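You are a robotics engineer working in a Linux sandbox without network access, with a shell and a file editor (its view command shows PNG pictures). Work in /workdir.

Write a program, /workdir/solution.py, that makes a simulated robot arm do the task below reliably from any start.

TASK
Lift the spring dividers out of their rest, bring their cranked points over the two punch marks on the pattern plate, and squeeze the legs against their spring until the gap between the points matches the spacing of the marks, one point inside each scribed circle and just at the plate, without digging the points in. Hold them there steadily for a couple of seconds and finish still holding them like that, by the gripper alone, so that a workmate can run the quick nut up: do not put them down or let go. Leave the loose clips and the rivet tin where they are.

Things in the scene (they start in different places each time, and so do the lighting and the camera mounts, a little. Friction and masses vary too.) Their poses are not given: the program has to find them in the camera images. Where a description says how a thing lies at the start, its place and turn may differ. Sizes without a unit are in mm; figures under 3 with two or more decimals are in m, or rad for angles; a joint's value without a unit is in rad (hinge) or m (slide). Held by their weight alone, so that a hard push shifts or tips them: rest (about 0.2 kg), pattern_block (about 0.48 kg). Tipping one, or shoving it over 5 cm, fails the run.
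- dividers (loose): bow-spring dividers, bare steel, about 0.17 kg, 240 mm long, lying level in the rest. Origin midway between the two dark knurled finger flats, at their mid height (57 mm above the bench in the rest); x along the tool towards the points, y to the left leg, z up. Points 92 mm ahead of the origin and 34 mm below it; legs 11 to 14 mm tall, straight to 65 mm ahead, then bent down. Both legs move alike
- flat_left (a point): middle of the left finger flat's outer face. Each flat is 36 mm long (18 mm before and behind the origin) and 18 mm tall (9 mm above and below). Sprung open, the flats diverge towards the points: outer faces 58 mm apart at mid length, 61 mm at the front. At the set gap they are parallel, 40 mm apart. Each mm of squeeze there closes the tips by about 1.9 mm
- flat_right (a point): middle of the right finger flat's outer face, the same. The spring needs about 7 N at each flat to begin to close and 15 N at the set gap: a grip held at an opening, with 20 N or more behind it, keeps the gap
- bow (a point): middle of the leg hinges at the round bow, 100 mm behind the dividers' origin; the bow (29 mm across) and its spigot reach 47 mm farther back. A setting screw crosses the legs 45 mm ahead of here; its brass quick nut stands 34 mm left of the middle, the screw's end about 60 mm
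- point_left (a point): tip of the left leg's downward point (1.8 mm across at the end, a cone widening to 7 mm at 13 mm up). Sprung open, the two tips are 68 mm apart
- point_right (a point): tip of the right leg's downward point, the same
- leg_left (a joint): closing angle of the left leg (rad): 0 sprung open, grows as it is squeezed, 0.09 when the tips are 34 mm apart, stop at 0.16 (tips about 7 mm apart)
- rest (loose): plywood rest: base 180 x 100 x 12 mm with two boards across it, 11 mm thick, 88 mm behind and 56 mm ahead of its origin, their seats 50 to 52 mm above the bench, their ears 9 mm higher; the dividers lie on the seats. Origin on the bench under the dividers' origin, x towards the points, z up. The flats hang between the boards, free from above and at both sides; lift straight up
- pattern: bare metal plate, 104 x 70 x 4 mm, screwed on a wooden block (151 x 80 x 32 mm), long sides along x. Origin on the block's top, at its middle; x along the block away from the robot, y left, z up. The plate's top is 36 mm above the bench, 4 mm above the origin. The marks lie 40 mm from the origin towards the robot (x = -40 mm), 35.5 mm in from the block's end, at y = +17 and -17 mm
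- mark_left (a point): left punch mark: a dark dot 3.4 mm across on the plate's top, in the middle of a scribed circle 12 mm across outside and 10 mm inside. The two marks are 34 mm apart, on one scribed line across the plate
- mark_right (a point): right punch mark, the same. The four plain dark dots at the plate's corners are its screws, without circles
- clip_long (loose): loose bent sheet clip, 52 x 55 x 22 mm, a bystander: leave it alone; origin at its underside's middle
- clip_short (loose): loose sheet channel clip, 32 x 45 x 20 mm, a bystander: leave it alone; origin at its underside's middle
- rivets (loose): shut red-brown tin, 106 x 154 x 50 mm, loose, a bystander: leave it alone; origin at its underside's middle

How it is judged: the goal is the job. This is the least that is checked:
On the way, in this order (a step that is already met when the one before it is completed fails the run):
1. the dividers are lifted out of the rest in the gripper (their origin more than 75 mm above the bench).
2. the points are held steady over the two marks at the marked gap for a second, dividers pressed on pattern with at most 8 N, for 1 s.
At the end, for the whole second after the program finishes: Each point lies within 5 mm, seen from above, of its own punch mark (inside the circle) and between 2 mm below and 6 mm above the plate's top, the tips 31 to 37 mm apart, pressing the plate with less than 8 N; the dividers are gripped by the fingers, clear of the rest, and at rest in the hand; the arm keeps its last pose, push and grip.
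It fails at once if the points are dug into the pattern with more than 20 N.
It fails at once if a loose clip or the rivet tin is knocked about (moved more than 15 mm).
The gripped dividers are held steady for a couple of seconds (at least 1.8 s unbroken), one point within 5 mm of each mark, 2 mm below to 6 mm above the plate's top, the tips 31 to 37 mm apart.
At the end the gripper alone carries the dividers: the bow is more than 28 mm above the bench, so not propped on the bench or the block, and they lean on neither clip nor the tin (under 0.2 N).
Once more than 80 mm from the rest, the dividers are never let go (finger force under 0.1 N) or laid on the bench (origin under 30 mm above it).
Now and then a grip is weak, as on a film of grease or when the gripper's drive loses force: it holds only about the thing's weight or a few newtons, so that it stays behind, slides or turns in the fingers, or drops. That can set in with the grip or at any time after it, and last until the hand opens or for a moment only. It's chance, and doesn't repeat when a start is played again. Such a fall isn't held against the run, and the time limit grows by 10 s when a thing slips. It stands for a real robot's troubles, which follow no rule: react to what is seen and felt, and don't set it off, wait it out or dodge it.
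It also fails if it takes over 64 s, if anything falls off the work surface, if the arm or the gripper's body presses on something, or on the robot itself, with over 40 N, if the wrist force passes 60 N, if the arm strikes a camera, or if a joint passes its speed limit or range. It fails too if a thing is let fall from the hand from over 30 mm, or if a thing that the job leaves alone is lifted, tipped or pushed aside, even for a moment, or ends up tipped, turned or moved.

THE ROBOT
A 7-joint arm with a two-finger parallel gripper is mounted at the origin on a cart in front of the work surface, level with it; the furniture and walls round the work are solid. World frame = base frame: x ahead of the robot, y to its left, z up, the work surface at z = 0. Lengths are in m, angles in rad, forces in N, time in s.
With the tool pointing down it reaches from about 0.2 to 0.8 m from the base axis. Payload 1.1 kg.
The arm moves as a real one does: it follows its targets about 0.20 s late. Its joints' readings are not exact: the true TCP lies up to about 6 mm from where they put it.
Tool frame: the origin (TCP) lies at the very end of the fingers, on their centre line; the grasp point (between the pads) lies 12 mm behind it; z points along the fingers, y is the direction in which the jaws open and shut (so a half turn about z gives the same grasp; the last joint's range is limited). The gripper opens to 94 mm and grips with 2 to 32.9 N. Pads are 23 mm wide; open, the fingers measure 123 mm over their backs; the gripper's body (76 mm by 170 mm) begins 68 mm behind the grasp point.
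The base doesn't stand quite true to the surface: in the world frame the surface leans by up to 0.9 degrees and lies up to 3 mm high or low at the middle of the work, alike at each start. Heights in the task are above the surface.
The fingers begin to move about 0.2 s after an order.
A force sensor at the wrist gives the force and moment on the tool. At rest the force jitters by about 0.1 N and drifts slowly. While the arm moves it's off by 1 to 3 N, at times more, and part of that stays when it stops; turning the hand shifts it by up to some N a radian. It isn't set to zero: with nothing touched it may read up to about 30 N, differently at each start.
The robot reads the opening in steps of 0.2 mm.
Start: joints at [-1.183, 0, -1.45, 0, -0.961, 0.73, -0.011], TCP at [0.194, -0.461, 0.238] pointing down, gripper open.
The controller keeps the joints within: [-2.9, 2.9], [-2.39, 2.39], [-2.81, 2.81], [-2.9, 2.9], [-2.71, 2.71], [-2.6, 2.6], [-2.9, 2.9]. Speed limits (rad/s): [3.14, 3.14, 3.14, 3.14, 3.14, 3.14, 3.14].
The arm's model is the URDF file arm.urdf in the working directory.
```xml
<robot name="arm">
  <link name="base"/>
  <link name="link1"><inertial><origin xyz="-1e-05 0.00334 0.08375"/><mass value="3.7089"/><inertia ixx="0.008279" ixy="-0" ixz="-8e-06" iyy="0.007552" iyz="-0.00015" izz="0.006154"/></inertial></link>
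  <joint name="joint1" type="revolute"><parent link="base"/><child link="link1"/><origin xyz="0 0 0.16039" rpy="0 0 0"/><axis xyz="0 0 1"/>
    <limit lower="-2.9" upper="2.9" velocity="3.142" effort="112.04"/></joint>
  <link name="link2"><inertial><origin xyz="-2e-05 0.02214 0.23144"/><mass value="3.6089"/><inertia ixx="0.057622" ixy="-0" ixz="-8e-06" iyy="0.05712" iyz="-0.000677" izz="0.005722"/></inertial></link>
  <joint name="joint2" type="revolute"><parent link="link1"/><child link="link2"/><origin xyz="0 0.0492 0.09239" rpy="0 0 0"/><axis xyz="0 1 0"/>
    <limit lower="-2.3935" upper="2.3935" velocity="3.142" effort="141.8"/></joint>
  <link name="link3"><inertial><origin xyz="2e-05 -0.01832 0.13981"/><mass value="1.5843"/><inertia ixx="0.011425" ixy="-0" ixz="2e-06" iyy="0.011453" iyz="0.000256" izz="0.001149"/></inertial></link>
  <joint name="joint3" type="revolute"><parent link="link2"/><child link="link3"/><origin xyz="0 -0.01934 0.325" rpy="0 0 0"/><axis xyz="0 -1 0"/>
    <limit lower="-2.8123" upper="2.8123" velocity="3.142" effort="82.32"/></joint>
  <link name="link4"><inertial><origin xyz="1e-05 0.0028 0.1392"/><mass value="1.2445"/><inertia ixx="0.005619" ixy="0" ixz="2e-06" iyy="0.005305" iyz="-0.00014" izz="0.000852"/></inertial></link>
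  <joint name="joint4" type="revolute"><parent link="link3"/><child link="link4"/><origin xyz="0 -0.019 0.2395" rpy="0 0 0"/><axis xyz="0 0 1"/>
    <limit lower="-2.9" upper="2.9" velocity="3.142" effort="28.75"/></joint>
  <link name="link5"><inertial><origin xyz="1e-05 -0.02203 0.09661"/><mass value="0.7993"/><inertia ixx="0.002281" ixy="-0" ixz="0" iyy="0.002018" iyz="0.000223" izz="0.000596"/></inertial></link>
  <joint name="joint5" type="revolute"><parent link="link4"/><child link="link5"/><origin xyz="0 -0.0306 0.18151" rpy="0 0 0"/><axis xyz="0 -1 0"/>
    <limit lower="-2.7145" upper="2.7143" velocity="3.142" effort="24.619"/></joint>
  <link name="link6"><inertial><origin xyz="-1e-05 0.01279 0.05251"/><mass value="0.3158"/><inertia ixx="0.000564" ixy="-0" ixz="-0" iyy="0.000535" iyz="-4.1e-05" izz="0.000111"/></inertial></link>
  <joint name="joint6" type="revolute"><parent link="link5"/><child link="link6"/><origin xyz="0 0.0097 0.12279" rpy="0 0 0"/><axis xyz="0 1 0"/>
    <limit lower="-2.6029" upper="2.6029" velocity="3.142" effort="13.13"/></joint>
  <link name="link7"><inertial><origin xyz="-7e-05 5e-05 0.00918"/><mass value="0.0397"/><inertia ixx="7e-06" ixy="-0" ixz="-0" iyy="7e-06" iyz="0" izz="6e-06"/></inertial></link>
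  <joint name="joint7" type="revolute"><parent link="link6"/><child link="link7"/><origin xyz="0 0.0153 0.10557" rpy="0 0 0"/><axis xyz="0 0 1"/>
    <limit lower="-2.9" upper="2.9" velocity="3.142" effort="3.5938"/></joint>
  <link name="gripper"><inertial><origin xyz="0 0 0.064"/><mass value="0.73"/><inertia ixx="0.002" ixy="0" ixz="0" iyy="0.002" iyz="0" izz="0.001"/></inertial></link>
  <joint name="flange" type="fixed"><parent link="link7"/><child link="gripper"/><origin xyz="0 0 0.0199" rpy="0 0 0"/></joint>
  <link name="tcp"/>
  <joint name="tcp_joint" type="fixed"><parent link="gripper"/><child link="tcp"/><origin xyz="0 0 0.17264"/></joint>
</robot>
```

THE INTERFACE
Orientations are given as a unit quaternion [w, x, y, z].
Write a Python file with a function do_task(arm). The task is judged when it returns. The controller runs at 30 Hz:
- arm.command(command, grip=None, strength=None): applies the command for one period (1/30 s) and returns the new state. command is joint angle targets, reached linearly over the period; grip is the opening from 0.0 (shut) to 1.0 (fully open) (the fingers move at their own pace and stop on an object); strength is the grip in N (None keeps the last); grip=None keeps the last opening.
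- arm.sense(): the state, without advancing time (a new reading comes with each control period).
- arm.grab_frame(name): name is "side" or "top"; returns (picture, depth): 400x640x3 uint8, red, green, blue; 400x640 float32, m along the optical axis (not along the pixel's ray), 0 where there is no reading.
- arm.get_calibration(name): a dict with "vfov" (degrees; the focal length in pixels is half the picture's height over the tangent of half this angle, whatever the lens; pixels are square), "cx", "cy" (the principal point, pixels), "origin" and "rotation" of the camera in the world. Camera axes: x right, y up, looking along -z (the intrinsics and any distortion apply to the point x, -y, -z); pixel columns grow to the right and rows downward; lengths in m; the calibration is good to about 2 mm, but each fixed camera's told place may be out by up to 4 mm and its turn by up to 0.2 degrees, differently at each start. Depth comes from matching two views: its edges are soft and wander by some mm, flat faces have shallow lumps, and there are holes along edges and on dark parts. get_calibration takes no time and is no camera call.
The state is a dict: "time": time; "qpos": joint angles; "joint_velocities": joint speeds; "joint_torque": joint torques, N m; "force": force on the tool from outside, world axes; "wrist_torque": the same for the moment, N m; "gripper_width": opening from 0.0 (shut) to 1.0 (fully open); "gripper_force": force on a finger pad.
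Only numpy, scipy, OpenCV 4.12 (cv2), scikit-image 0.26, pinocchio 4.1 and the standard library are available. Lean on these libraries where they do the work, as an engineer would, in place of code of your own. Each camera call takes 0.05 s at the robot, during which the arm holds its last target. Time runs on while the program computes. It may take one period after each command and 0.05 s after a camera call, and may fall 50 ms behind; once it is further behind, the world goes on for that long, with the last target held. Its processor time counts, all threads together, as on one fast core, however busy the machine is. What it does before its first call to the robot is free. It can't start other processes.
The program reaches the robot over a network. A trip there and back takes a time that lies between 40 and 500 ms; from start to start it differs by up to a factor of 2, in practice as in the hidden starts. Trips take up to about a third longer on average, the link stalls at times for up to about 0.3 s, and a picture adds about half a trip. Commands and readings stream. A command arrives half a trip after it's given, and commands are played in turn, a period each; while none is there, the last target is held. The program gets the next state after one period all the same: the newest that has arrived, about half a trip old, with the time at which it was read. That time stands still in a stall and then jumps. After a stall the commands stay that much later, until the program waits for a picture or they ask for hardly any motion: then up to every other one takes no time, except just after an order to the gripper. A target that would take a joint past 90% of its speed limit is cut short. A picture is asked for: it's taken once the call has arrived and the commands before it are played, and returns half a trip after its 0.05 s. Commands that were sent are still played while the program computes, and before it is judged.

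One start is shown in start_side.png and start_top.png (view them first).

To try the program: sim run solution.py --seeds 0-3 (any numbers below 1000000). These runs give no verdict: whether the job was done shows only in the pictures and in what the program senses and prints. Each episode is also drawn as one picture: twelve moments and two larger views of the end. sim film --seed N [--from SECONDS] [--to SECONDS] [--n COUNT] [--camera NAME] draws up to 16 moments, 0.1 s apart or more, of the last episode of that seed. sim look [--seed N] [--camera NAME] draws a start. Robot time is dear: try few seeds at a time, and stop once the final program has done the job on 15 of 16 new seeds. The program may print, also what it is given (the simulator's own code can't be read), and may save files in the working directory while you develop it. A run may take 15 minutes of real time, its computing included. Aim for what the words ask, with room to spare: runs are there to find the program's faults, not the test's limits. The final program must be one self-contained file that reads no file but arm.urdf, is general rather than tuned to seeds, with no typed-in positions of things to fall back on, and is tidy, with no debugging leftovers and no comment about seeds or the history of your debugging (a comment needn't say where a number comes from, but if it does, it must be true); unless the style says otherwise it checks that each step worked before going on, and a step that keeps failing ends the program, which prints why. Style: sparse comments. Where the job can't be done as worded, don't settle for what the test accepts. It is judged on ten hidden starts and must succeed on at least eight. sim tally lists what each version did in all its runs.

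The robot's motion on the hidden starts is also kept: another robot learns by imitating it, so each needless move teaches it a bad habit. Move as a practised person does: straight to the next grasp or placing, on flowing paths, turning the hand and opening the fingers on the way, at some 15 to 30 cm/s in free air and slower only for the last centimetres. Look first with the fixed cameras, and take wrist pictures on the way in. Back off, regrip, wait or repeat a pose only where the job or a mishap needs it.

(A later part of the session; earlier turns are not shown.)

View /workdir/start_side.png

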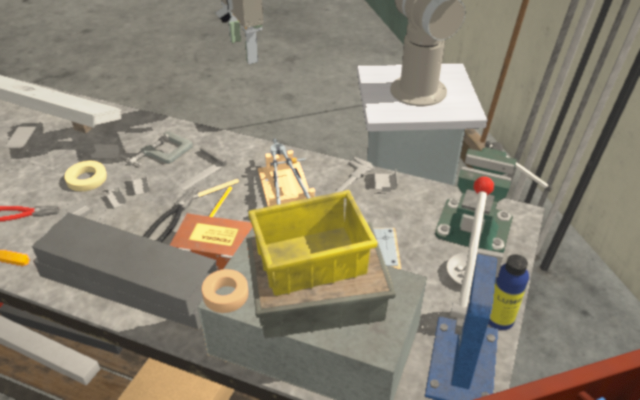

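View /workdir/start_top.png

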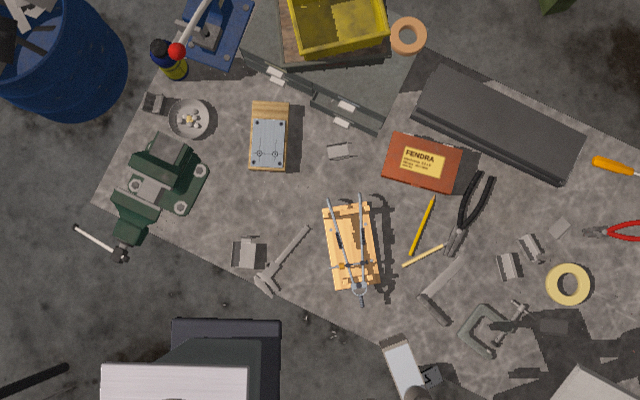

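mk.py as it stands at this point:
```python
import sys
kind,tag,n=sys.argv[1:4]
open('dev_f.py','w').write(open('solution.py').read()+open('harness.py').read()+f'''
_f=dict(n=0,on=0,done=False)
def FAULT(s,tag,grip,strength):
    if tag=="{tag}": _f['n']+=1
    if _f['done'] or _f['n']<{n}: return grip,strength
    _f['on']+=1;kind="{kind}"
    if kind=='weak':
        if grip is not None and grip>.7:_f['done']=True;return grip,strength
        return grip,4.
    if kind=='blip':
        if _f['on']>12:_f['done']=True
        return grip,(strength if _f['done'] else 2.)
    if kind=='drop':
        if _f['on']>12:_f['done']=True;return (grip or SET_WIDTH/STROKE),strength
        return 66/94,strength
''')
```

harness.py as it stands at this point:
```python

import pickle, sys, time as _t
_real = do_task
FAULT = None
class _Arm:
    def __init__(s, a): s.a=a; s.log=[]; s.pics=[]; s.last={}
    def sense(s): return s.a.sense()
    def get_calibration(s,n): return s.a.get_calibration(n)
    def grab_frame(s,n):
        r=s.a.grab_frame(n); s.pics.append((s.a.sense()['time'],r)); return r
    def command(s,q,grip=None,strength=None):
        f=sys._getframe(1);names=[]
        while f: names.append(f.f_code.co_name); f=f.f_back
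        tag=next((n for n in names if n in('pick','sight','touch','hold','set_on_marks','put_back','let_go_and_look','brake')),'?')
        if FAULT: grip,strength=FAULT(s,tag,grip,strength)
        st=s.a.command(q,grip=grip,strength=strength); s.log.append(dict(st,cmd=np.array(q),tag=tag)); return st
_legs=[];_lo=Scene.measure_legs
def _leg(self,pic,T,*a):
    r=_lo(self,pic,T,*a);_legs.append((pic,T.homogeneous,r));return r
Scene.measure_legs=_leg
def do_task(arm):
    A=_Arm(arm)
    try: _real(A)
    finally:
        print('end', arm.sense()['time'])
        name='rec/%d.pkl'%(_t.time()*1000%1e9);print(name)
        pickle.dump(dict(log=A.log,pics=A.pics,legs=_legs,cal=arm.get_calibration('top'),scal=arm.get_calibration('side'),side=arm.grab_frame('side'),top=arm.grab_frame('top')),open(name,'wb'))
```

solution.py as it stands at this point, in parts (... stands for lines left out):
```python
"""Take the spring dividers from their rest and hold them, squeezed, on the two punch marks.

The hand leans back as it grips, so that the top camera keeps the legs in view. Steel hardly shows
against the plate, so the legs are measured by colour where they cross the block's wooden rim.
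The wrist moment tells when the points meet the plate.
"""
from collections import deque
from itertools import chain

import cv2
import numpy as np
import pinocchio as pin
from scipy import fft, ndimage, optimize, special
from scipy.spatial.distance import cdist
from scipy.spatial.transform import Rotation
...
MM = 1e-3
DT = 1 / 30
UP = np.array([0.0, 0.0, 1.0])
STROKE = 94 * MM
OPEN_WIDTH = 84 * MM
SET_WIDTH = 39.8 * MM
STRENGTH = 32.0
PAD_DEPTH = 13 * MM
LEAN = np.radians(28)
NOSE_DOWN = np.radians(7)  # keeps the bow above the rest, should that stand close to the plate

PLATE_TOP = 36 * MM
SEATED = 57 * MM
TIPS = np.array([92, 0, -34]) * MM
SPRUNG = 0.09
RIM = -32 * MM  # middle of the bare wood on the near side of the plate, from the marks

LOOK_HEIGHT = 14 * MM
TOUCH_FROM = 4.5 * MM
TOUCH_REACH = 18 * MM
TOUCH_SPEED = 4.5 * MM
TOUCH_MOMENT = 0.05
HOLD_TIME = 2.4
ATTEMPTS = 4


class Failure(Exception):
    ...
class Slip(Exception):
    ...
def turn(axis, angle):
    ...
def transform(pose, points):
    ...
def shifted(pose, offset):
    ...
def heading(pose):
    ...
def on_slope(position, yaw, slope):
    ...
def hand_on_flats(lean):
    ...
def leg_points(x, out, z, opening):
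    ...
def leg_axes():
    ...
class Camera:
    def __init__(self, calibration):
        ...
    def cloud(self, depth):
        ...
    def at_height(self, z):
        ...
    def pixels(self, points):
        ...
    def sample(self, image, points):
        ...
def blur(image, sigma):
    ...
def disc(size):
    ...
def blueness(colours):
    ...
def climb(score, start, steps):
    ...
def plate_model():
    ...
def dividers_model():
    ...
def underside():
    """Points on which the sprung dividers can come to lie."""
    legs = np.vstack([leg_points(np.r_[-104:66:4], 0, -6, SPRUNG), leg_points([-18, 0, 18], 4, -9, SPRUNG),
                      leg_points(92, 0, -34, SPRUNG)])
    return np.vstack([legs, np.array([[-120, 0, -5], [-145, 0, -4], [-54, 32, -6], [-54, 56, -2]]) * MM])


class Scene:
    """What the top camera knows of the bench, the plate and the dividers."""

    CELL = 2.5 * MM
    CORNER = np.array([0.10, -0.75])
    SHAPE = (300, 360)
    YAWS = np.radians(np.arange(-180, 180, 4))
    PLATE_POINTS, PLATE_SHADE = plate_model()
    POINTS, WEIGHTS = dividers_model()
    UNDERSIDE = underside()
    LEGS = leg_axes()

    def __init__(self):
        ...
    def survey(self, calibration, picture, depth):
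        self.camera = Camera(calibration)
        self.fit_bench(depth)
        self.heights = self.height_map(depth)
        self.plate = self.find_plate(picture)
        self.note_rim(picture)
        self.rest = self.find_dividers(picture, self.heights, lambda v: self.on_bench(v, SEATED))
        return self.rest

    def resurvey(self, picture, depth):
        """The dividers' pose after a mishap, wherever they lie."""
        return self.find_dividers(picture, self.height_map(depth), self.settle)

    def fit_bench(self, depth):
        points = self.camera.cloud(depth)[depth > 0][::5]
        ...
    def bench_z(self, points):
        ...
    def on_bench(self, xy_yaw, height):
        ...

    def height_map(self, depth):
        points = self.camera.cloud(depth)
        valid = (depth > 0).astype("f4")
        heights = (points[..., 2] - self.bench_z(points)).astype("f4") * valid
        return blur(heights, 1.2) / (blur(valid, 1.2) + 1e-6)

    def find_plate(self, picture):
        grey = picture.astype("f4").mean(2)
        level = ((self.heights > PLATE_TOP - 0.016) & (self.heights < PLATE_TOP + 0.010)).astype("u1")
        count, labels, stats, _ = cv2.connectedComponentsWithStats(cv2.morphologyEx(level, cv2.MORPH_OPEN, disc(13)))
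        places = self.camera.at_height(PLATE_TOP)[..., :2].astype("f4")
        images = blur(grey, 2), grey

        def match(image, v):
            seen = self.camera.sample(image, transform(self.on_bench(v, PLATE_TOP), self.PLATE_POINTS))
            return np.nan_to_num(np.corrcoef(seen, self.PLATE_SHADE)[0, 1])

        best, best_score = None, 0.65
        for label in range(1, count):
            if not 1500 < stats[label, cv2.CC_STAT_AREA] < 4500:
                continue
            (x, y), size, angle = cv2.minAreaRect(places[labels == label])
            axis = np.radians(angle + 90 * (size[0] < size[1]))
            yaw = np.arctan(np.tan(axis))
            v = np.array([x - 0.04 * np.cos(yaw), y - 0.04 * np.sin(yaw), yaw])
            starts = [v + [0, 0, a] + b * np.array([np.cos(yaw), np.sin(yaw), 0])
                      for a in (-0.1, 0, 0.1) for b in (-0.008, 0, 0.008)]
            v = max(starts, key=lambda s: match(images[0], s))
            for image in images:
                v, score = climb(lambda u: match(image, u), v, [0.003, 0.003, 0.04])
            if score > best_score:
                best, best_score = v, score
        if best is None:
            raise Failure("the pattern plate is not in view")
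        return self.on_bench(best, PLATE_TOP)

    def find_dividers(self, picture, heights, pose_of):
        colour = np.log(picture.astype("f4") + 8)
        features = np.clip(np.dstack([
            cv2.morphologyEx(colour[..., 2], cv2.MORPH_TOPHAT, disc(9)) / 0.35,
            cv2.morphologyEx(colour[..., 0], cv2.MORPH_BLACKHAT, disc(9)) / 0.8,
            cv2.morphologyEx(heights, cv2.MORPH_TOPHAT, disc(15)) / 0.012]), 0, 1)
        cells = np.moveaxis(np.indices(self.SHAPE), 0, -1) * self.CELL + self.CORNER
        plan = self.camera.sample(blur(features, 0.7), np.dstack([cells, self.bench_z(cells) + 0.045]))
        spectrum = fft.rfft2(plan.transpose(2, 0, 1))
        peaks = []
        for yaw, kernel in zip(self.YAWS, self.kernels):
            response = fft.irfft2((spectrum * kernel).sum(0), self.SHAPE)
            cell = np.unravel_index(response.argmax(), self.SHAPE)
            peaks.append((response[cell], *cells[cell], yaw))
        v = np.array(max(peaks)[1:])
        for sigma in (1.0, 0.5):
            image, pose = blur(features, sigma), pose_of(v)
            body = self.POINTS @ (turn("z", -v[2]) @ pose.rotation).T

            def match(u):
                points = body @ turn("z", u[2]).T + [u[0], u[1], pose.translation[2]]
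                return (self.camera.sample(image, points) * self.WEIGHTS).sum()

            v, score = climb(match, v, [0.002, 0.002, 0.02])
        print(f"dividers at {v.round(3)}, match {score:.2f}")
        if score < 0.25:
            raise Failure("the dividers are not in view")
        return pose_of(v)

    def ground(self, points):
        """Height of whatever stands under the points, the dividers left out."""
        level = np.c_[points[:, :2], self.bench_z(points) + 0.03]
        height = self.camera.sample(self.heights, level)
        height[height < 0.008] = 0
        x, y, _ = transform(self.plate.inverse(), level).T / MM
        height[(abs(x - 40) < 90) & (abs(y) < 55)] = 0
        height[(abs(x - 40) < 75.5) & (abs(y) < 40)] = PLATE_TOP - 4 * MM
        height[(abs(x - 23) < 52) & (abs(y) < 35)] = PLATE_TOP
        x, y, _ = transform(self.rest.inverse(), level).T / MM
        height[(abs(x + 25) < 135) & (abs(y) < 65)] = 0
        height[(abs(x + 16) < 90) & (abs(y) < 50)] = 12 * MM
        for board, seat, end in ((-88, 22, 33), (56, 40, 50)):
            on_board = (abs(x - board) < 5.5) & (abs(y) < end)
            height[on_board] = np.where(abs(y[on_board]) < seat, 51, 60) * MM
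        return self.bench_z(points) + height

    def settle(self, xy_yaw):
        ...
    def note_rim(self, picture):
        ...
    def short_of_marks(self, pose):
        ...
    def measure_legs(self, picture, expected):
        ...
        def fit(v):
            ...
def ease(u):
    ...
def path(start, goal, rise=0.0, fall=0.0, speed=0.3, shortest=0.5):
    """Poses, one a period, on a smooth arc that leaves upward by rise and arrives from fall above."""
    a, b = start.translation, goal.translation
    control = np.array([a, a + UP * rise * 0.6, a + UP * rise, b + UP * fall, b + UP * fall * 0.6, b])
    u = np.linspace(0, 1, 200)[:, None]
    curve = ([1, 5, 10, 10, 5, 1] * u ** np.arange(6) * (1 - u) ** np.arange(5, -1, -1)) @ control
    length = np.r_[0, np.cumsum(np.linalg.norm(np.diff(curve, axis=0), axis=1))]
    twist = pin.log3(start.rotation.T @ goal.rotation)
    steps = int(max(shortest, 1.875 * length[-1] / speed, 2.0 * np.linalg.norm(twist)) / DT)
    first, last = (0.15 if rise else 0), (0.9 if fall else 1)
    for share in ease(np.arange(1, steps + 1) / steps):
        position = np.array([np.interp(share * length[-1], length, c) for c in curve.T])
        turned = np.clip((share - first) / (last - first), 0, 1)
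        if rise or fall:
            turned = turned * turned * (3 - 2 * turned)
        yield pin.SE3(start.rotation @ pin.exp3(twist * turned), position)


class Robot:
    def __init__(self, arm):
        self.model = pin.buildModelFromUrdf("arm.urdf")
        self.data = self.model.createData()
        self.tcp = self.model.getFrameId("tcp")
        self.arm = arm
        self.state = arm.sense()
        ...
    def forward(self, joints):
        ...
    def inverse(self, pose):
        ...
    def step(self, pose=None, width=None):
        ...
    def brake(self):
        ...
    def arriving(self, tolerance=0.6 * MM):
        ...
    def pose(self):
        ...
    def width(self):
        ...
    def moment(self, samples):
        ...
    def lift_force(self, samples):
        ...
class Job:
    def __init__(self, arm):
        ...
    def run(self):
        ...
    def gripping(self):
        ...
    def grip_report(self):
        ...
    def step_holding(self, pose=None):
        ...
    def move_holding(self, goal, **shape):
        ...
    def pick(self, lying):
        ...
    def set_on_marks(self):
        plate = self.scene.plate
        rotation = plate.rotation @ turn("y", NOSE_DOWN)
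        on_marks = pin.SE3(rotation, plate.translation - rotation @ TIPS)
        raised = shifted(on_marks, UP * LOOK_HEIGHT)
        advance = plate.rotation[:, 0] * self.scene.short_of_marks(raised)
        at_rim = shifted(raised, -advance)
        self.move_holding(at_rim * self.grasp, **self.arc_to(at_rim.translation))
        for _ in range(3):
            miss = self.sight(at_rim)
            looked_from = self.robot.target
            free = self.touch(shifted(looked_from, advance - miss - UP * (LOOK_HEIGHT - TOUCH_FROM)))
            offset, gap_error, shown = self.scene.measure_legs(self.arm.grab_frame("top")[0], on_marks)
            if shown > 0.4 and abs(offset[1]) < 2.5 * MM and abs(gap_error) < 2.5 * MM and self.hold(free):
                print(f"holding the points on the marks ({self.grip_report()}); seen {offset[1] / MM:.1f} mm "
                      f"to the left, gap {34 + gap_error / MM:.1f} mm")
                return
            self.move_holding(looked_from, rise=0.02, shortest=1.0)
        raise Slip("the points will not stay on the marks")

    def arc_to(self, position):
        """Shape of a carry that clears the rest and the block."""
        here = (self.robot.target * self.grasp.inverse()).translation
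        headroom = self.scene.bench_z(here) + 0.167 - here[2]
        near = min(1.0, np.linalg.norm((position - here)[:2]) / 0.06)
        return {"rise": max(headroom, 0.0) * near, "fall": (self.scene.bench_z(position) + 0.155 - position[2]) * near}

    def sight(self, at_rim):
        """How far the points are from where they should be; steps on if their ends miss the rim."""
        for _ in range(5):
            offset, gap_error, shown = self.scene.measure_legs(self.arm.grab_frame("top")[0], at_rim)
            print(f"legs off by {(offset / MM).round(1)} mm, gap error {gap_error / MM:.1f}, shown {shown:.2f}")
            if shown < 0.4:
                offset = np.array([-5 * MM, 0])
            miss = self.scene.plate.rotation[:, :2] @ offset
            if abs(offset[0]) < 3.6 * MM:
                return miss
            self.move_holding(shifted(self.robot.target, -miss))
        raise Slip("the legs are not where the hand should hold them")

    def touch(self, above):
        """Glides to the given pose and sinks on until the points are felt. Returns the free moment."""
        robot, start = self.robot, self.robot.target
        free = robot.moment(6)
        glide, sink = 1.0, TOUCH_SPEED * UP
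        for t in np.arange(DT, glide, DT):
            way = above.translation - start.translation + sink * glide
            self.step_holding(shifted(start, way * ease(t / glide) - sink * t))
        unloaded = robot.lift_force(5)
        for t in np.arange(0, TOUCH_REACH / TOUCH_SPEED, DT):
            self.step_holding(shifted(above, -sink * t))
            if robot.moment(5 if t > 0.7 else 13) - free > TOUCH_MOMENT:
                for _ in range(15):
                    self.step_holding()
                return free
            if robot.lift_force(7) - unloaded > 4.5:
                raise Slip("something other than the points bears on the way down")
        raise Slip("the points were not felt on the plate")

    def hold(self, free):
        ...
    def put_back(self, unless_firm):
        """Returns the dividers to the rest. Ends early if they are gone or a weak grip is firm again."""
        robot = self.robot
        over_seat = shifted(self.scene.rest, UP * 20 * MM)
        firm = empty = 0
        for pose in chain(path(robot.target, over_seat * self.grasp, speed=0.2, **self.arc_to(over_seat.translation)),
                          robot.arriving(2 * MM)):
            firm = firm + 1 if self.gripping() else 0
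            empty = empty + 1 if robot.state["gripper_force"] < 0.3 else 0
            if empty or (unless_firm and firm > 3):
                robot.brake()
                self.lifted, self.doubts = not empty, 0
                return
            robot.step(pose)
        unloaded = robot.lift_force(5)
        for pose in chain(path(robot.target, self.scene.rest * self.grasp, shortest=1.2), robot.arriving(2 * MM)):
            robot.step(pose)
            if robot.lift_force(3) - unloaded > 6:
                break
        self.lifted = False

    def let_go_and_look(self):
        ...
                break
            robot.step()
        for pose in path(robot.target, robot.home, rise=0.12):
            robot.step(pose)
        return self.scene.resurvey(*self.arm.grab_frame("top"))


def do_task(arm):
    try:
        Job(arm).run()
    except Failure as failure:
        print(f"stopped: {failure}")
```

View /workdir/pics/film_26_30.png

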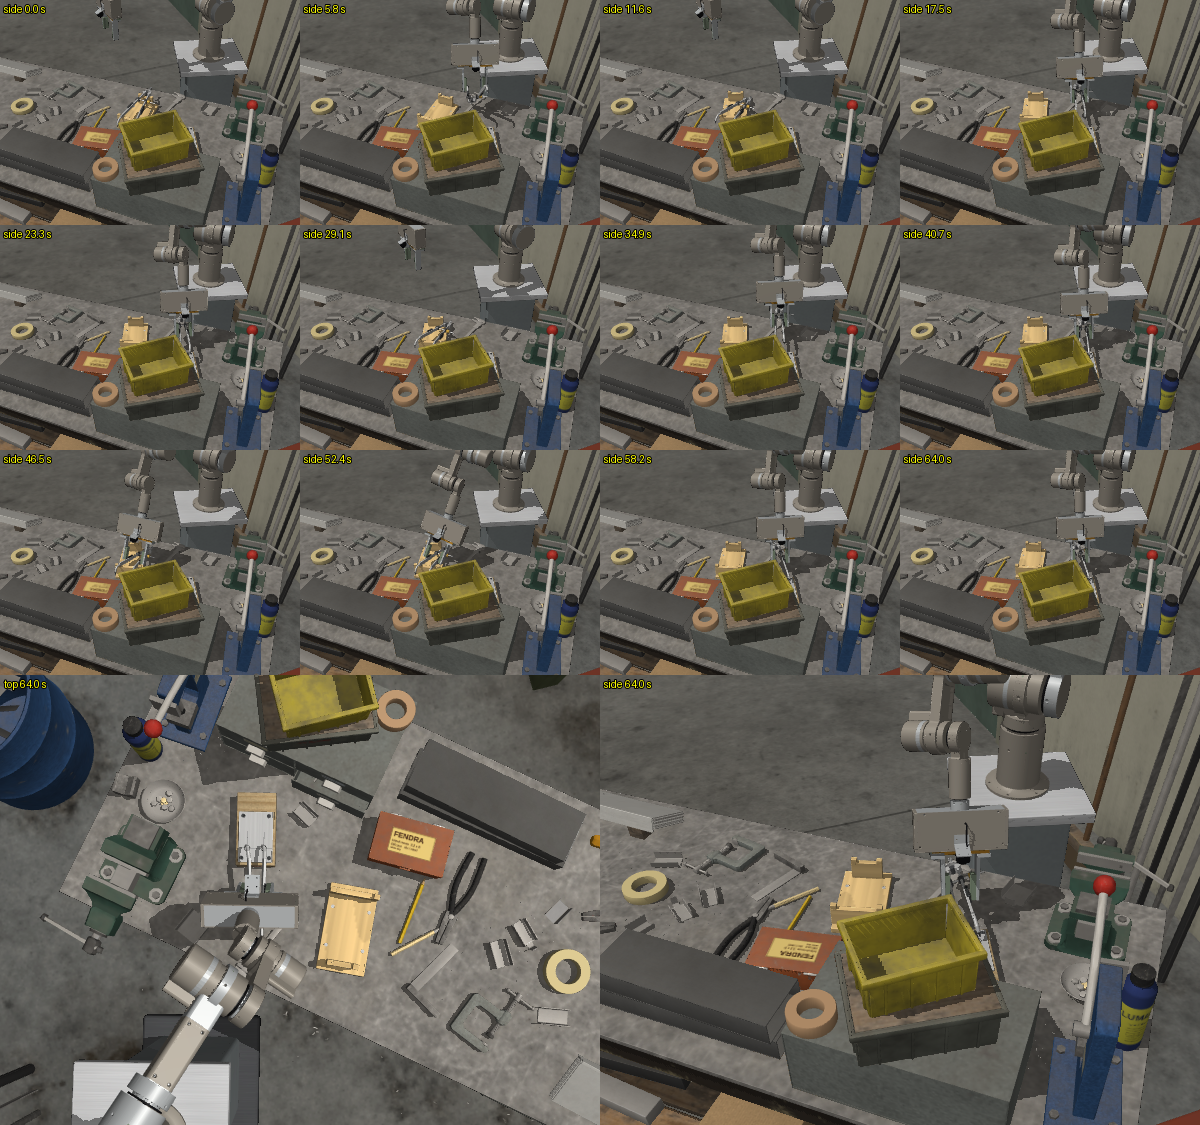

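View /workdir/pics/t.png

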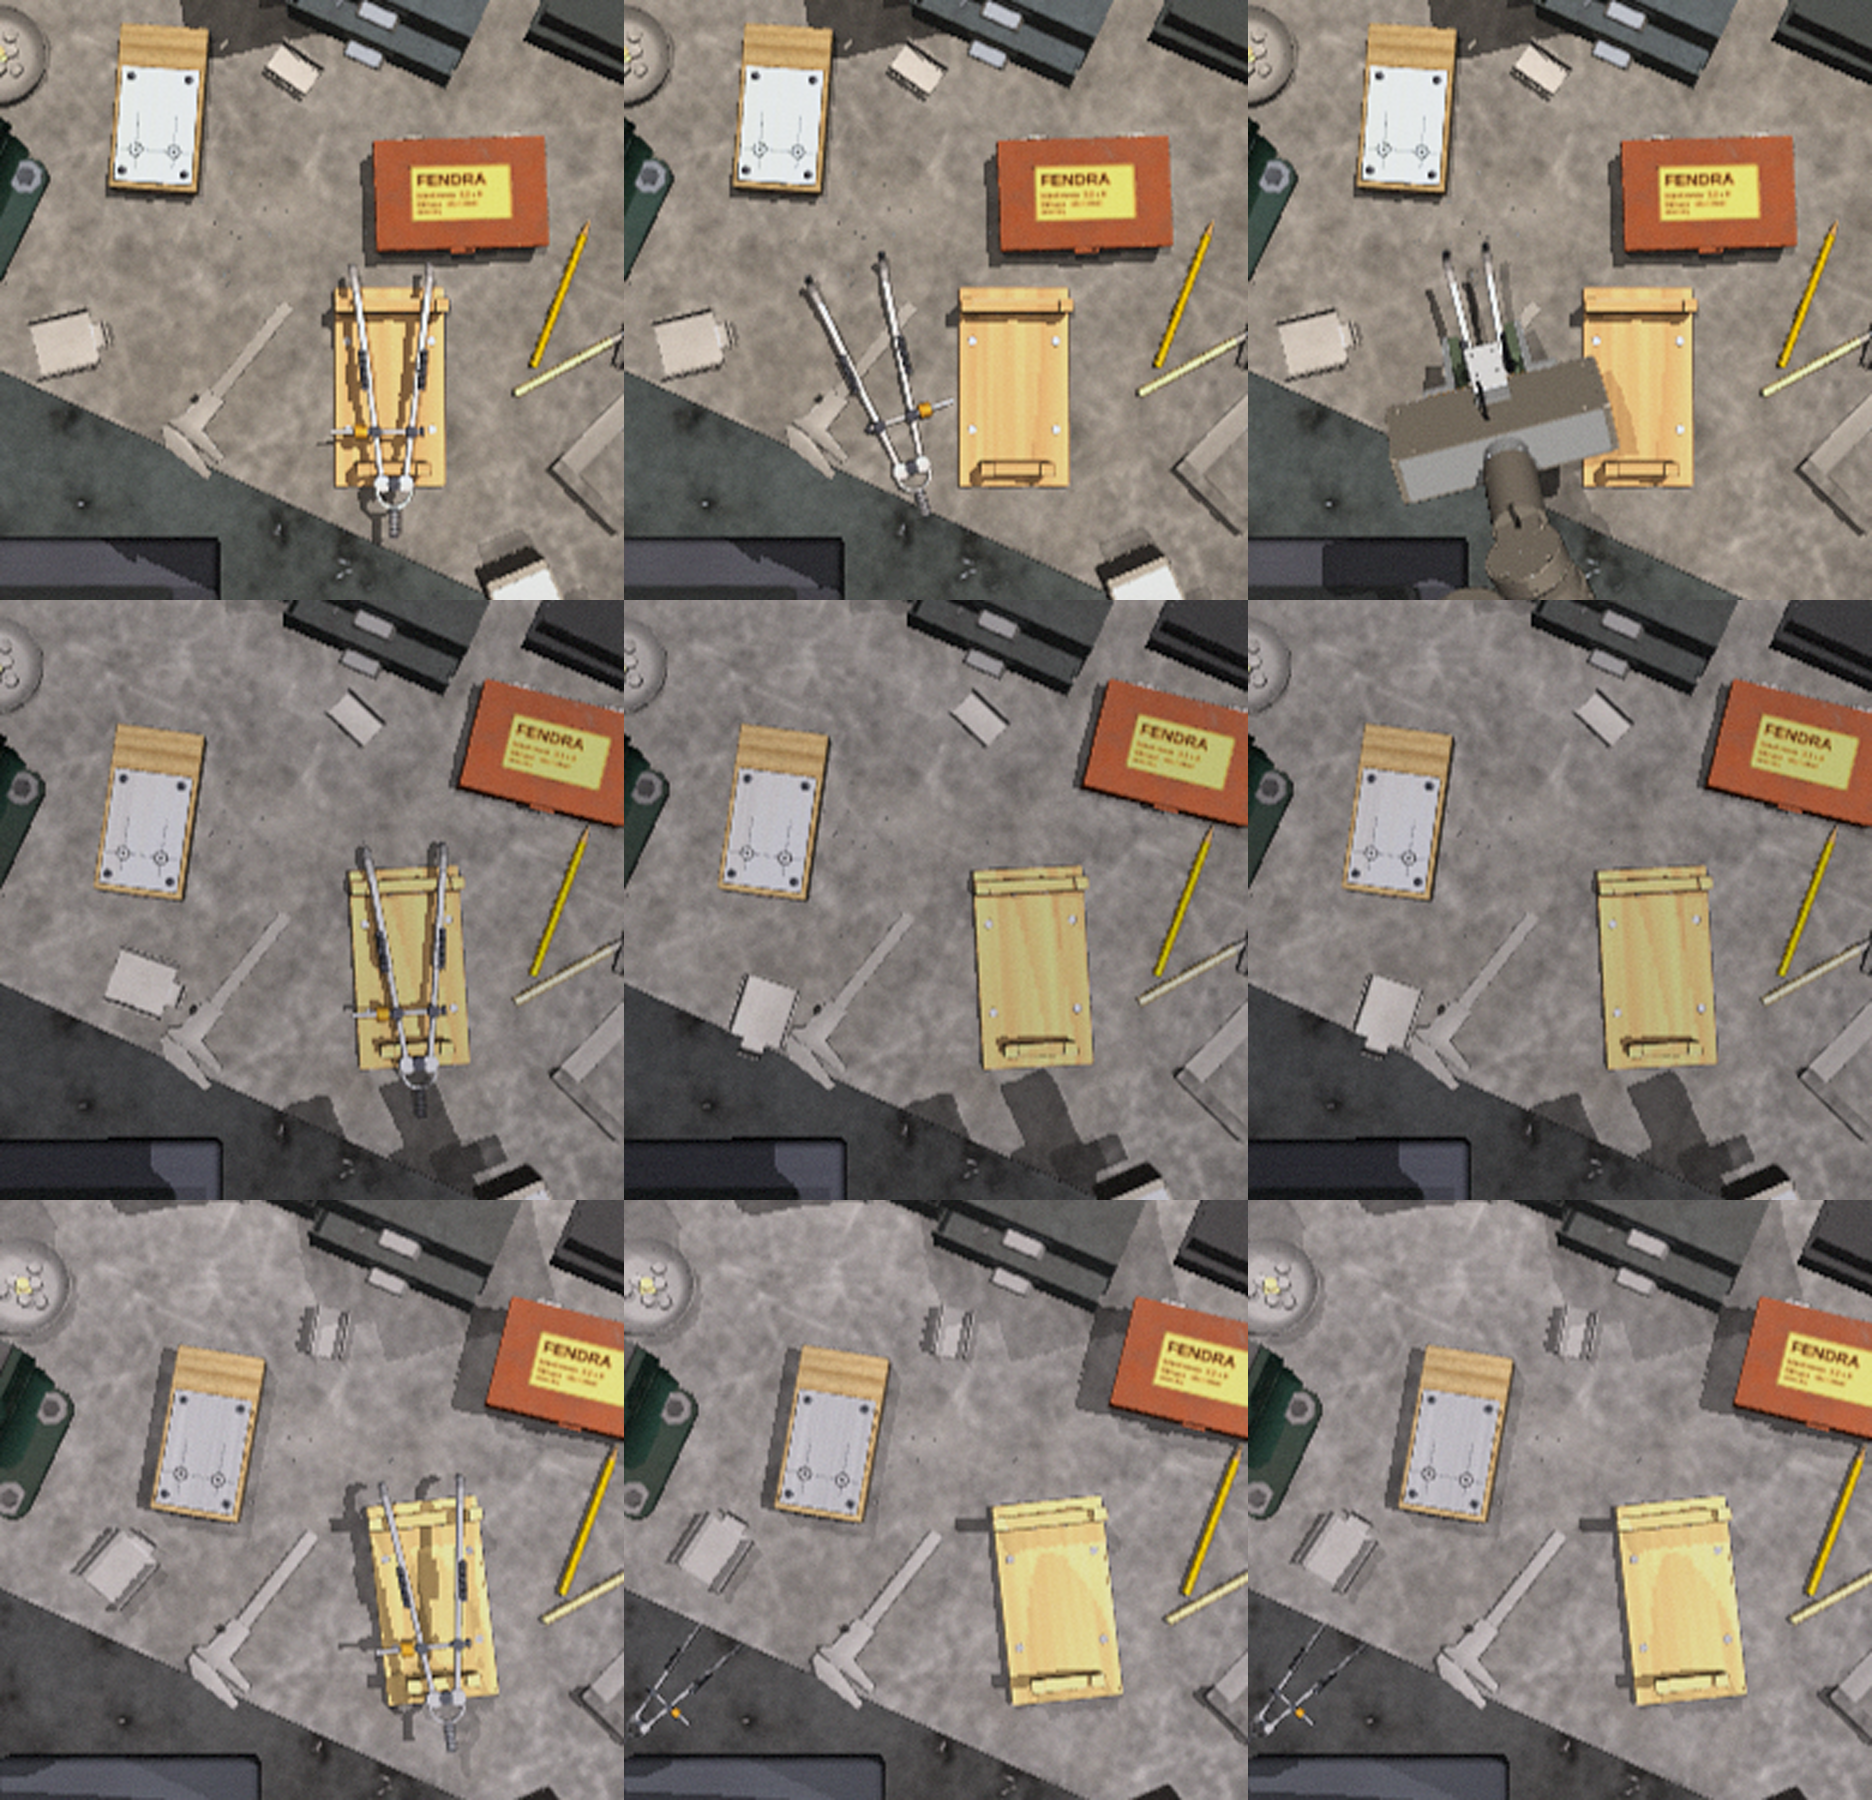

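```bash
cd /workdir; sim film --seed 30 --from 4.2 --to 10.2 --n 16 --camera side; sim film --seed 30 --from 6.5 --to 15.5 --n 16 --camera top; sim tally | tail -12
```

```text
picture: /workdir/pics/part_0_30.png
picture: /workdir/pics/part_1_30.png
version 1, grab.py: 4 runs, on seeds 0-3; peak wrist force 0 N, highest fall 0 mm, largest shift of a thing to be left alone 0 mm
version 2, e1.py: 3 runs, on seeds 0-2; peak wrist force 7 N, highest fall 0 mm, largest shift of a thing to be left alone 0 mm
version 3, dev.py: 12 runs, on seeds 1,8,10,14,20-27; peak wrist force 3 N, highest fall 0 mm, largest shift of a thing to be left alone 0 mm
version 4, dev.py: 6 runs, on seeds 14,20,22-23,25-26; peak wrist force 3 N, highest fall 0 mm, largest shift of a thing to be left alone 0 mm
version 5, dev_f.py: 1 runs, on seeds 30; peak wrist force 7 N, highest fall 0 mm, largest shift of a thing to be left alone 0 mm
version 6, dev_f.py: 1 runs, on seeds 31; peak wrist force 4 N, highest fall 30 mm, largest shift of a thing to be left alone 0 mm
version 7, dev_f.py: 1 runs, on seeds 32; peak wrist force 2 N, highest fall 555 mm, largest shift of a thing to be left alone 28 mm
version 8, dev_f.py: 1 runs, on seeds 33; peak wrist force 2 N, highest fall 566 mm, largest shift of a thing to be left alone 31 mm
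version 9, dev_f.py: 1 runs, on seeds 34; peak wrist force 3 N, highest fall 2 mm, largest shift of a thing to be left alone 0 mm
The program as it stands hasn't run.
```

View /workdir/pics/part_0_30.png

View /workdir/pics/part_1_30.png

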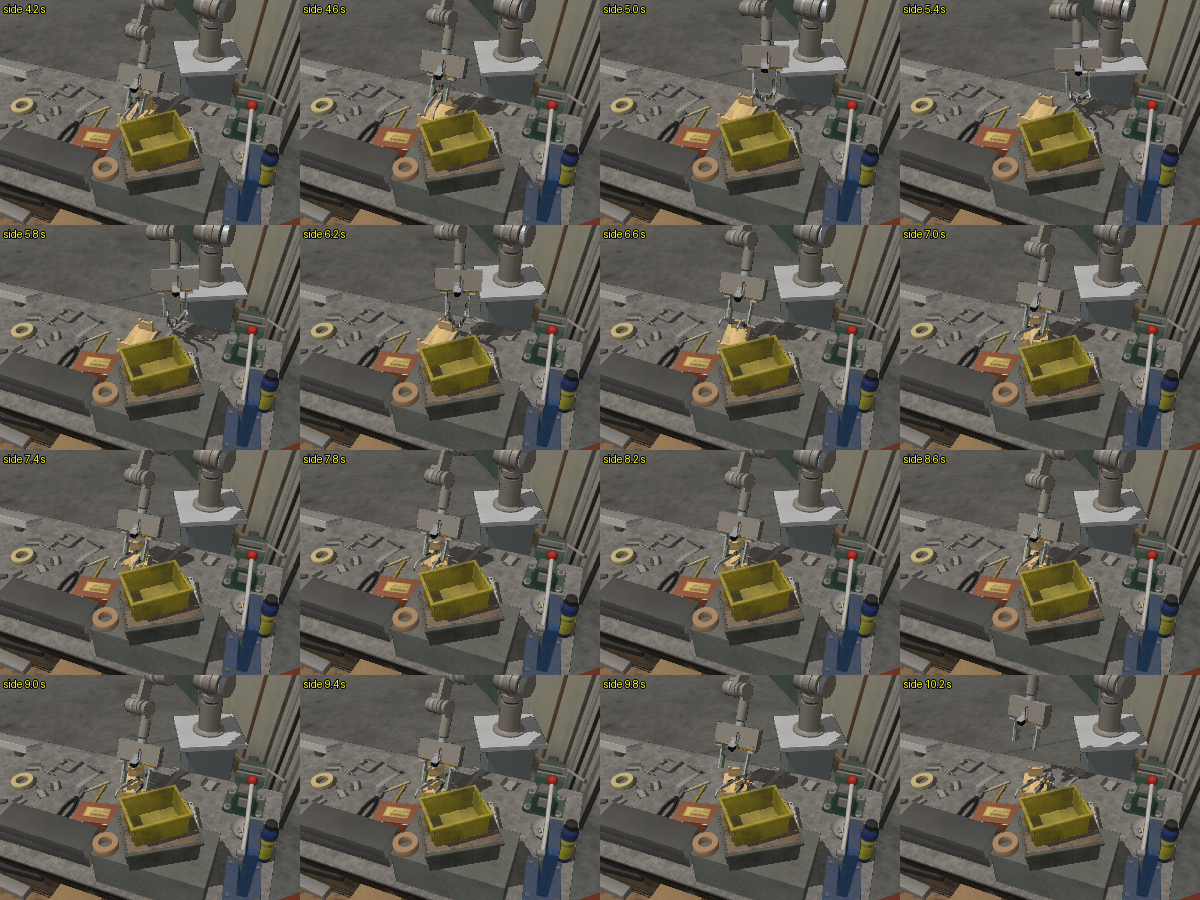

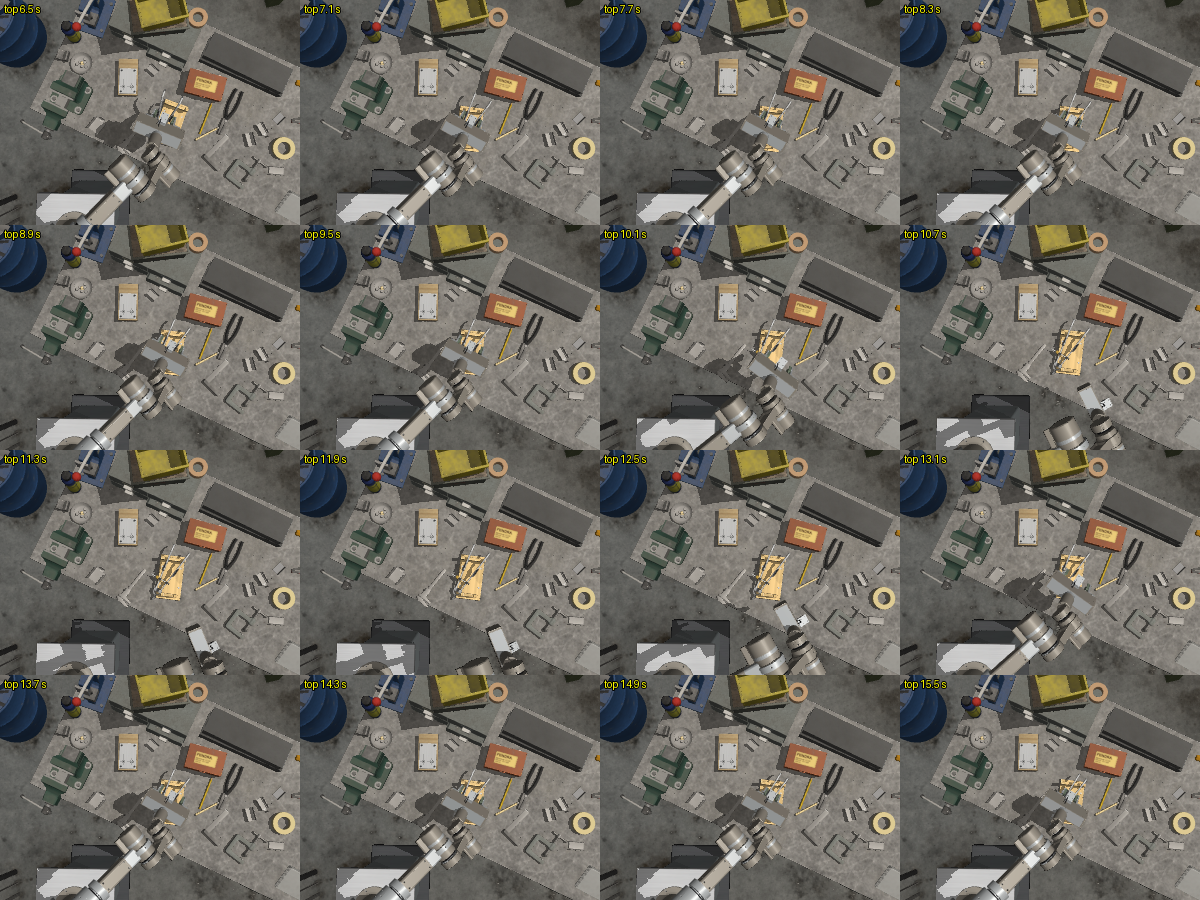

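```bash
cd /workdir; python3 - <<'E'
s=open('solution.py').read()
def cut(a,b,new):
    global s
    i=s.index(a);j=s.index(b,i);s=s[:i]+new+s[j:]
def rep(a,b):
    global s
    assert s.count(a)==1,a
    s=s.replace(a,b)
rep("""        self.plate = self.find_plate(picture)
""","""        self.plate = self.find_plate(picture, self.heights)
        if self.plate is None:
            raise Failure("the pattern plate is not in view")
""")
rep("""        if best is None:
            raise Failure("the pattern plate is not in view")
        return self.on_bench(best, PLATE_TOP)
""","""        return None if best is None else self.on_bench(best, PLATE_TOP)

    def find_rest(self, picture):
        \"\"\"The seated dividers' pose, from the outline of the rest's base near its last place.\"\"\"
        sides = np.linspace(-1, 1, 15)
        outline = np.vstack([np.c_[sides, 0 * sides + s] for s in (-1, 1)])
        outline = np.vstack([outline, outline[:, ::-1]])
        inside, outside = (np.c_[outline * [90 + m, 50 + m] - [16, 0], np.zeros(60)] * MM for m in (-4, 4))
        wood = np.clip(-blueness(picture), 0.3, 0.6).astype("f4")

        def match(image, v):
            base = self.on_bench(v, 12 * MM)
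            return np.sum(self.camera.sample(image, transform(base, inside))
                          - self.camera.sample(image, transform(base, outside)))

        last, soft = np.r_[self.rest.translation[:2], heading(self.rest)], blur(wood, 4)
        v = max((last + np.array(step) * [0.02, 0.02, 0.2] for step in product((-1, 0, 1), repeat=3)),
                key=lambda u: match(soft, u))
        for image in (soft, blur(wood, 1)):
            v, _ = climb(lambda u: match(image, u), v, [0.005, 0.005, 0.08])
        return self.on_bench(v, SEATED)
""")
rep("def find_plate(self, picture):","def find_plate(self, picture, heights):")
rep("((self.heights > PLATE_TOP - 0.016) & (self.heights < PLATE_TOP + 0.010))","((heights > PLATE_TOP - 0.016) & (heights < PLATE_TOP + 0.010))")
rep("import chain","import chain, product")
rep("""        return self.find_dividers(picture, self.height_map(depth), self.settle)
""","""        heights = self.height_map(depth)
        plate = self.find_plate(picture, heights)
        if plate is not None and np.linalg.norm(plate.translation - self.plate.translation) > 1.5 * MM:
            self.plate = plate
            self.note_rim(picture)
        self.rest = self.find_rest(picture)
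        lying = self.find_dividers(picture, heights, self.settle)
        nut, opposite = blueness(self.camera.sample(picture, transform(lying, self.NUT * [[1, 1, 1], [1, -1, 1]])))
        if opposite < nut - 0.4:
            raise Failure("the dividers lie on their back")
        return lying
""")
rep("    LEGS = leg_axes()\n","    LEGS = leg_axes()\n    NUT = np.array([-54, 29, 0]) * MM\n")
rep("""        return self.rest

""","""        self.first_seat = self.rest
        return self.rest

""")
rep("""        x, y, _ = transform(self.rest.inverse(), level).T / MM
        height[(abs(x + 25) < 135) & (abs(y) < 65)] = 0
""","""        x, y, _ = transform(self.rest.inverse(), level).T / MM
""")
rep("""        x, y, _ = transform(self.plate.inverse(), level).T / MM
""","""        x, y, _ = transform(self.first_seat.inverse(), level).T / MM
        height[(abs(x + 25) < 135) & (abs(y) < 65)] = 0
        x, y, _ = transform(self.plate.inverse(), level).T / MM
""")
cut("    steps = int(max(shortest","class Robot","""    first, last = (0.25 if rise else 0), (0.85 if fall else 1)
    turning = 1.4 * np.linalg.norm(twist) / (last - first)
    steps = int(max(shortest, 1.875 * length[-1] / speed, turning) / DT)
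    for t in np.arange(1, steps + 1) / steps:
        position = np.array([np.interp(ease(t) * length[-1], length, c) for c in curve.T])
        turned = np.clip((t - first) / (last - first), 0, 1)
        yield pin.SE3(start.rotation @ pin.exp3(twist * turned ** 2 * (3 - 2 * turned)), position)


""")
rep("""        self.move_holding(at_rim * self.grasp, **self.arc_to(at_rim.translation))
""","""        self.move_holding(at_rim * self.grasp, **self.arc_to(at_rim, CARRY_HEIGHT))
""")
rep("LOOK_HEIGHT = 14","CARRY_HEIGHT = 0.16\nRETURN_HEIGHT = 0.25  # in a weak grip the bow may hang down\nLOOK_HEIGHT = 14")
cut("    def arc_to","    def sight",'''    def arc_to(self, goal, height):
        """Rise and fall of an arc that takes the dividers to the goal; flatter for a very short way."""
        here, there = (self.robot.target * self.grasp.inverse()).translation, goal.translation
        share = min(1.0, np.linalg.norm((there - here)[:2]) / 0.04)
        rise, fall = (max(self.scene.bench_z(p) + height - p[2], 0.0) * share for p in (here, there))
        return {"rise": rise, "fall": fall}

''')
rep("**self.arc_to(over_seat.translation)),\n                          robot","**arc), robot")
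rep("        firm = empty = 0\n","        arc = self.arc_to(over_seat, RETURN_HEIGHT)\n        firm = 0\n")
rep("speed=0.2, **arc","**arc")
rep("""            empty = empty + 1 if robot.state["gripper_force"] < 0.3 else 0
""","""            empty = robot.state["gripper_force"] < 0.3
""")
cut("            free = self.touch(","            self.move_holding(looked_from",'''            free = self.robot.moment(6)
            above = shifted(looked_from, advance - miss - UP * (LOOK_HEIGHT - TOUCH_FROM))
            if self.touch(above, free) and self.seen_on(on_marks) and self.hold(free):
                print(f"holding the points on the marks ({self.grip_report()})")
                return
''')
rep('''            print(f"legs off by {(offset / MM).round(1)} mm, gap error {gap_error / MM:.1f}, shown {shown:.2f}")
''','')
rep("offset, gap_error, shown = self.scene.measure_legs(self.arm.grab_frame(\"top\")[0], at_rim)","offset, _, shown = self.scene.measure_legs(self.arm.grab_frame(\"top\")[0], at_rim)")
rep("            miss = self.scene.plate.rotation[:, :2] @ offset\n","            miss = self.scene.plate.rotation[:, :2] @ np.clip(offset, [-0.006, -0.02], [0.006, 0.02])\n")
rep('''        print(f"dividers at {v.round(3)}, match {score:.2f}")\n''','')
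cut("    def touch(","    def hold(",'''    def touch(self, above, free):
        """Glides to the given pose and sinks on until the points are felt. False if they met the plate
        so early that the dividers have turned in the fingers."""
        robot, start = self.robot, self.robot.target
        glide, sink = 1.0, TOUCH_SPEED * UP
        way = above.translation - start.translation + sink * glide
        for t in np.arange(DT, glide, DT):
            self.step_holding(shifted(start, way * ease(t / glide) - sink * t))
        unloaded, early = robot.lift_force(9), False
        for t in np.arange(0, TOUCH_REACH / TOUCH_SPEED, DT):
            self.step_holding(shifted(above, -sink * t))
            load = robot.moment(5) - free
            if load < -5 * TOUCH_MOMENT or robot.lift_force(7) - unloaded > 5:
                raise Slip("the dividers or the hand ran against something")
            early |= t < 0.5 and load > 2 * TOUCH_MOMENT
            if load > TOUCH_MOMENT and t * TOUCH_SPEED >= TOUCH_FROM:
                for _ in range(15):
                    self.step_holding()
                return not early
        raise Slip("the points were not felt on the plate")

    def seen_on(self, on_marks):
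        offset, gap_error, shown = self.scene.measure_legs(self.arm.grab_frame("top")[0], on_marks)
        return shown > 0.4 and abs(offset[1]) < 2.5 * MM and abs(gap_error) < 2.5 * MM

''')
rep("TOUCH_REACH = 18","TOUCH_REACH = 20")
open('solution.py','w').write(s)
h=open('harness.py').read()
h=h.replace("_legs.append(","print('legs',(r[0]*1e3).round(1),'gap err %.1f shown %.2f'%(r[1]*1e3,r[2]));_legs.append(")
h=h.replace("def do_task(arm):","""_fd=Scene.find_dividers
def _f2(self,*a):
    r=_fd(self,*a);print('dividers',r.translation.round(3),'rpy',pin.rpy.matrixToRpy(r.rotation).round(2));return r
Scene.find_dividers=_f2
def do_task(arm):""").replace("        st=s.a.command","        if s.log and s.log[-1]['time']>61: raise Failure('dev timeout')\n        st=s.a.command")
open('harness.py','w').write(h)
E
cat > t8.py <<'E'
from solution import *
import pickle,glob,time
S=Scene()
class A:
    def sense(s):return dict(qpos=np.array([-1.183, 0, -1.45, 0, -0.961, 0.73, -0.011]),wrist_torque=np.zeros(3),force=np.zeros(3))
    def command(s,q,**k):s.q.append(q);return dict(s.sense(),qpos=q)
for fn in sorted(glob.glob('old/*.pkl')+glob.glob('rec/*.pkl')):
    D=pickle.load(open(fn,'rb'));r=S.survey(D['cal'],*D['pics'][0][1])
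    a=A();a.q=[];J=Job.__new__(Job);J.scene=S;J.robot=R=Robot(a);J.grasp=hand_on_flats(LEAN)
    for p in path(R.target,r*J.grasp,fall=.13):R.step(p)
    n=len(a.q);rot=S.plate.rotation@turn('y',NOSE_DOWN);on=pin.SE3(rot,S.plate.translation-rot@TIPS);at=shifted(on,UP*LOOK_HEIGHT-S.plate.rotation[:,0]*.036)
    U=np.vstack([leg_points(np.r_[-104:66:4],0,-6,0),leg_axes()[35:63]-[0,0,.004],leg_axes()[98:]-[0,0,.004],leg_points(92,0,np.r_[-34:-20:3],0),[[-.145,0,-.004],[-.054,.058,-.002]],np.array([[x,y,-17] for x in(-5,16) for y in(-35,-20,20,35)])*MM]);cl=1
    for p in path(R.target,at*J.grasp,**J.arc_to(at,CARRY_HEIGHT)):
        R.step(p);T=r.inverse()*p*J.grasp.inverse()
        if np.linalg.norm(T.translation[:2])>.004:
            P=transform(T,U)
            for bx,by in((-.088,.033),(.056,.05)):cl=min(cl,np.linalg.norm(np.maximum(np.c_[abs(P[:,0]-bx)-.0055,abs(P[:,1])-by,P[:,2]-.004],0),axis=1).min())
    q=np.array(a.q);v=abs(np.diff(q,axis=0)).max(1)*30
    P=S.camera.cloud(D['pics'][0][1][1])[(D['pics'][0][1][1]>0)&(S.heights>.07)];c2=1
    for T in(at,on):
        L=transform((T*J.grasp).inverse(),P);c2=min(c2,np.linalg.norm(np.maximum(np.c_[abs(L[:,0])-.038,abs(L[:,1])-.085,abs(L[:,2]+.127)-.047],0),axis=1).min())
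    d=r.inverse()*S.find_rest(D['pics'][0][1][0])
    print(fn,'T %.1f %.1f v %.2f %.2f'%(n/30,(len(q)-n)/30,v[:n].max(),v[n:].max()),'clear %.0f body %.0f'%(cl*1e3,c2*1e3),'rest',(d.translation[:2]*1e3).round(1),round(heading(d),3))
    if 'rec' in fn:
        try:print(S.resurvey(*D['pics'][1][1]).translation)
        except Failure as e:print(e)
E
python3 t8.py
```

```text
old/218295983.pkl T 2.1 1.3 v 0.72 0.78 clear 22 body 135 rest [-0.6 -0.2] -0.006
old/218296077.pkl T 2.1 2.3 v 0.91 1.13 clear 26 body 29 rest [0.9 0.2] -0.003
old/218296689.pkl T 2.2 1.8 v 1.01 0.79 clear 27 body 84 rest [0.8 0. ] -0.002
old/218298386.pkl T 2.4 2.1 v 0.73 0.73 clear 26 body 105 rest [-0.8 -0.2] -0.008
old/218368217.pkl T 2.3 1.8 v 0.78 0.78 clear 28 body 129 rest [ 0.2 -0.1] -0.006
old/218369522.pkl T 2.5 2.3 v 0.70 1.06 clear 26 body 51 rest [ 0.1 -0.2] -0.005
old/218378134.pkl T 2.7 1.7 v 0.78 1.35 clear 32 body 50 rest [-0.2 -1.1] -0.006
old/218387673.pkl T 2.1 1.5 v 1.02 1.50 clear 31 body 139 rest [ 0.6 -0.3] -0.003
old/218411037.pkl T 2.2 2.1 v 0.60 0.59 clear 26 body 81 rest [-0.6  1. ] -0.006
old/218412200.pkl T 2.1 1.9 v 0.92 0.79 clear 27 body 98 rest [-0.5 -0.5] -0.008
old/218422350.pkl T 2.1 1.4 v 0.54 0.62 clear 30 body 127 rest [-0.7 -0.1] -0.004
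old/218428163.pkl T 2.4 1.9 v 0.59 0.78 clear 25 body 119 rest [-0.4 -0.3] -0.002
old/218795285.pkl T 2.1 1.5 v 1.02 1.50 clear 31 body 139 rest [ 0.6 -0.3] -0.003
old/218796367.pkl T 2.3 1.8 v 0.78 0.78 clear 28 body 129 rest [ 0.2 -0.1] -0.006
old/218800223.pkl T 2.2 1.8 v 1.01 0.79 clear 27 body 84 rest [0.8 0. ] -0.002
old/218805380.pkl T 2.7 1.7 v 0.78 1.35 clear 32 body 50 rest [-0.2 -1.1] -0.006
old/218832800.pkl T 2.1 1.9 v 0.92 0.79 clear 27 body 98 rest [-0.5 -0.5] -0.008
old/218834924.pkl T 2.1 1.4 v 0.54 0.62 clear 30 body 127 rest [-0.7 -0.1] -0.004
rec/219082189.pkl T 2.1 1.9 v 1.05 1.10 clear 26 body 59 rest [0.4 0. ] -0.002
the dividers lie on their back
rec/219133011.pkl T 2.1 2.1 v 1.00 1.14 clear 27 body 80 rest [-1.2  1.2] -0.006
the dividers are not in view
rec/219191948.pkl T 2.2 1.9 v 1.04 1.31 clear 30 body 100 rest [1.  1.4] 0.011
the dividers are not in view
rec/219240204.pkl T 2.4 2.1 v 0.82 0.75 clear 27 body 69 rest [0.7 0.9] -0.004
[ 0.47628453 -0.38629034  0.06145589]
```

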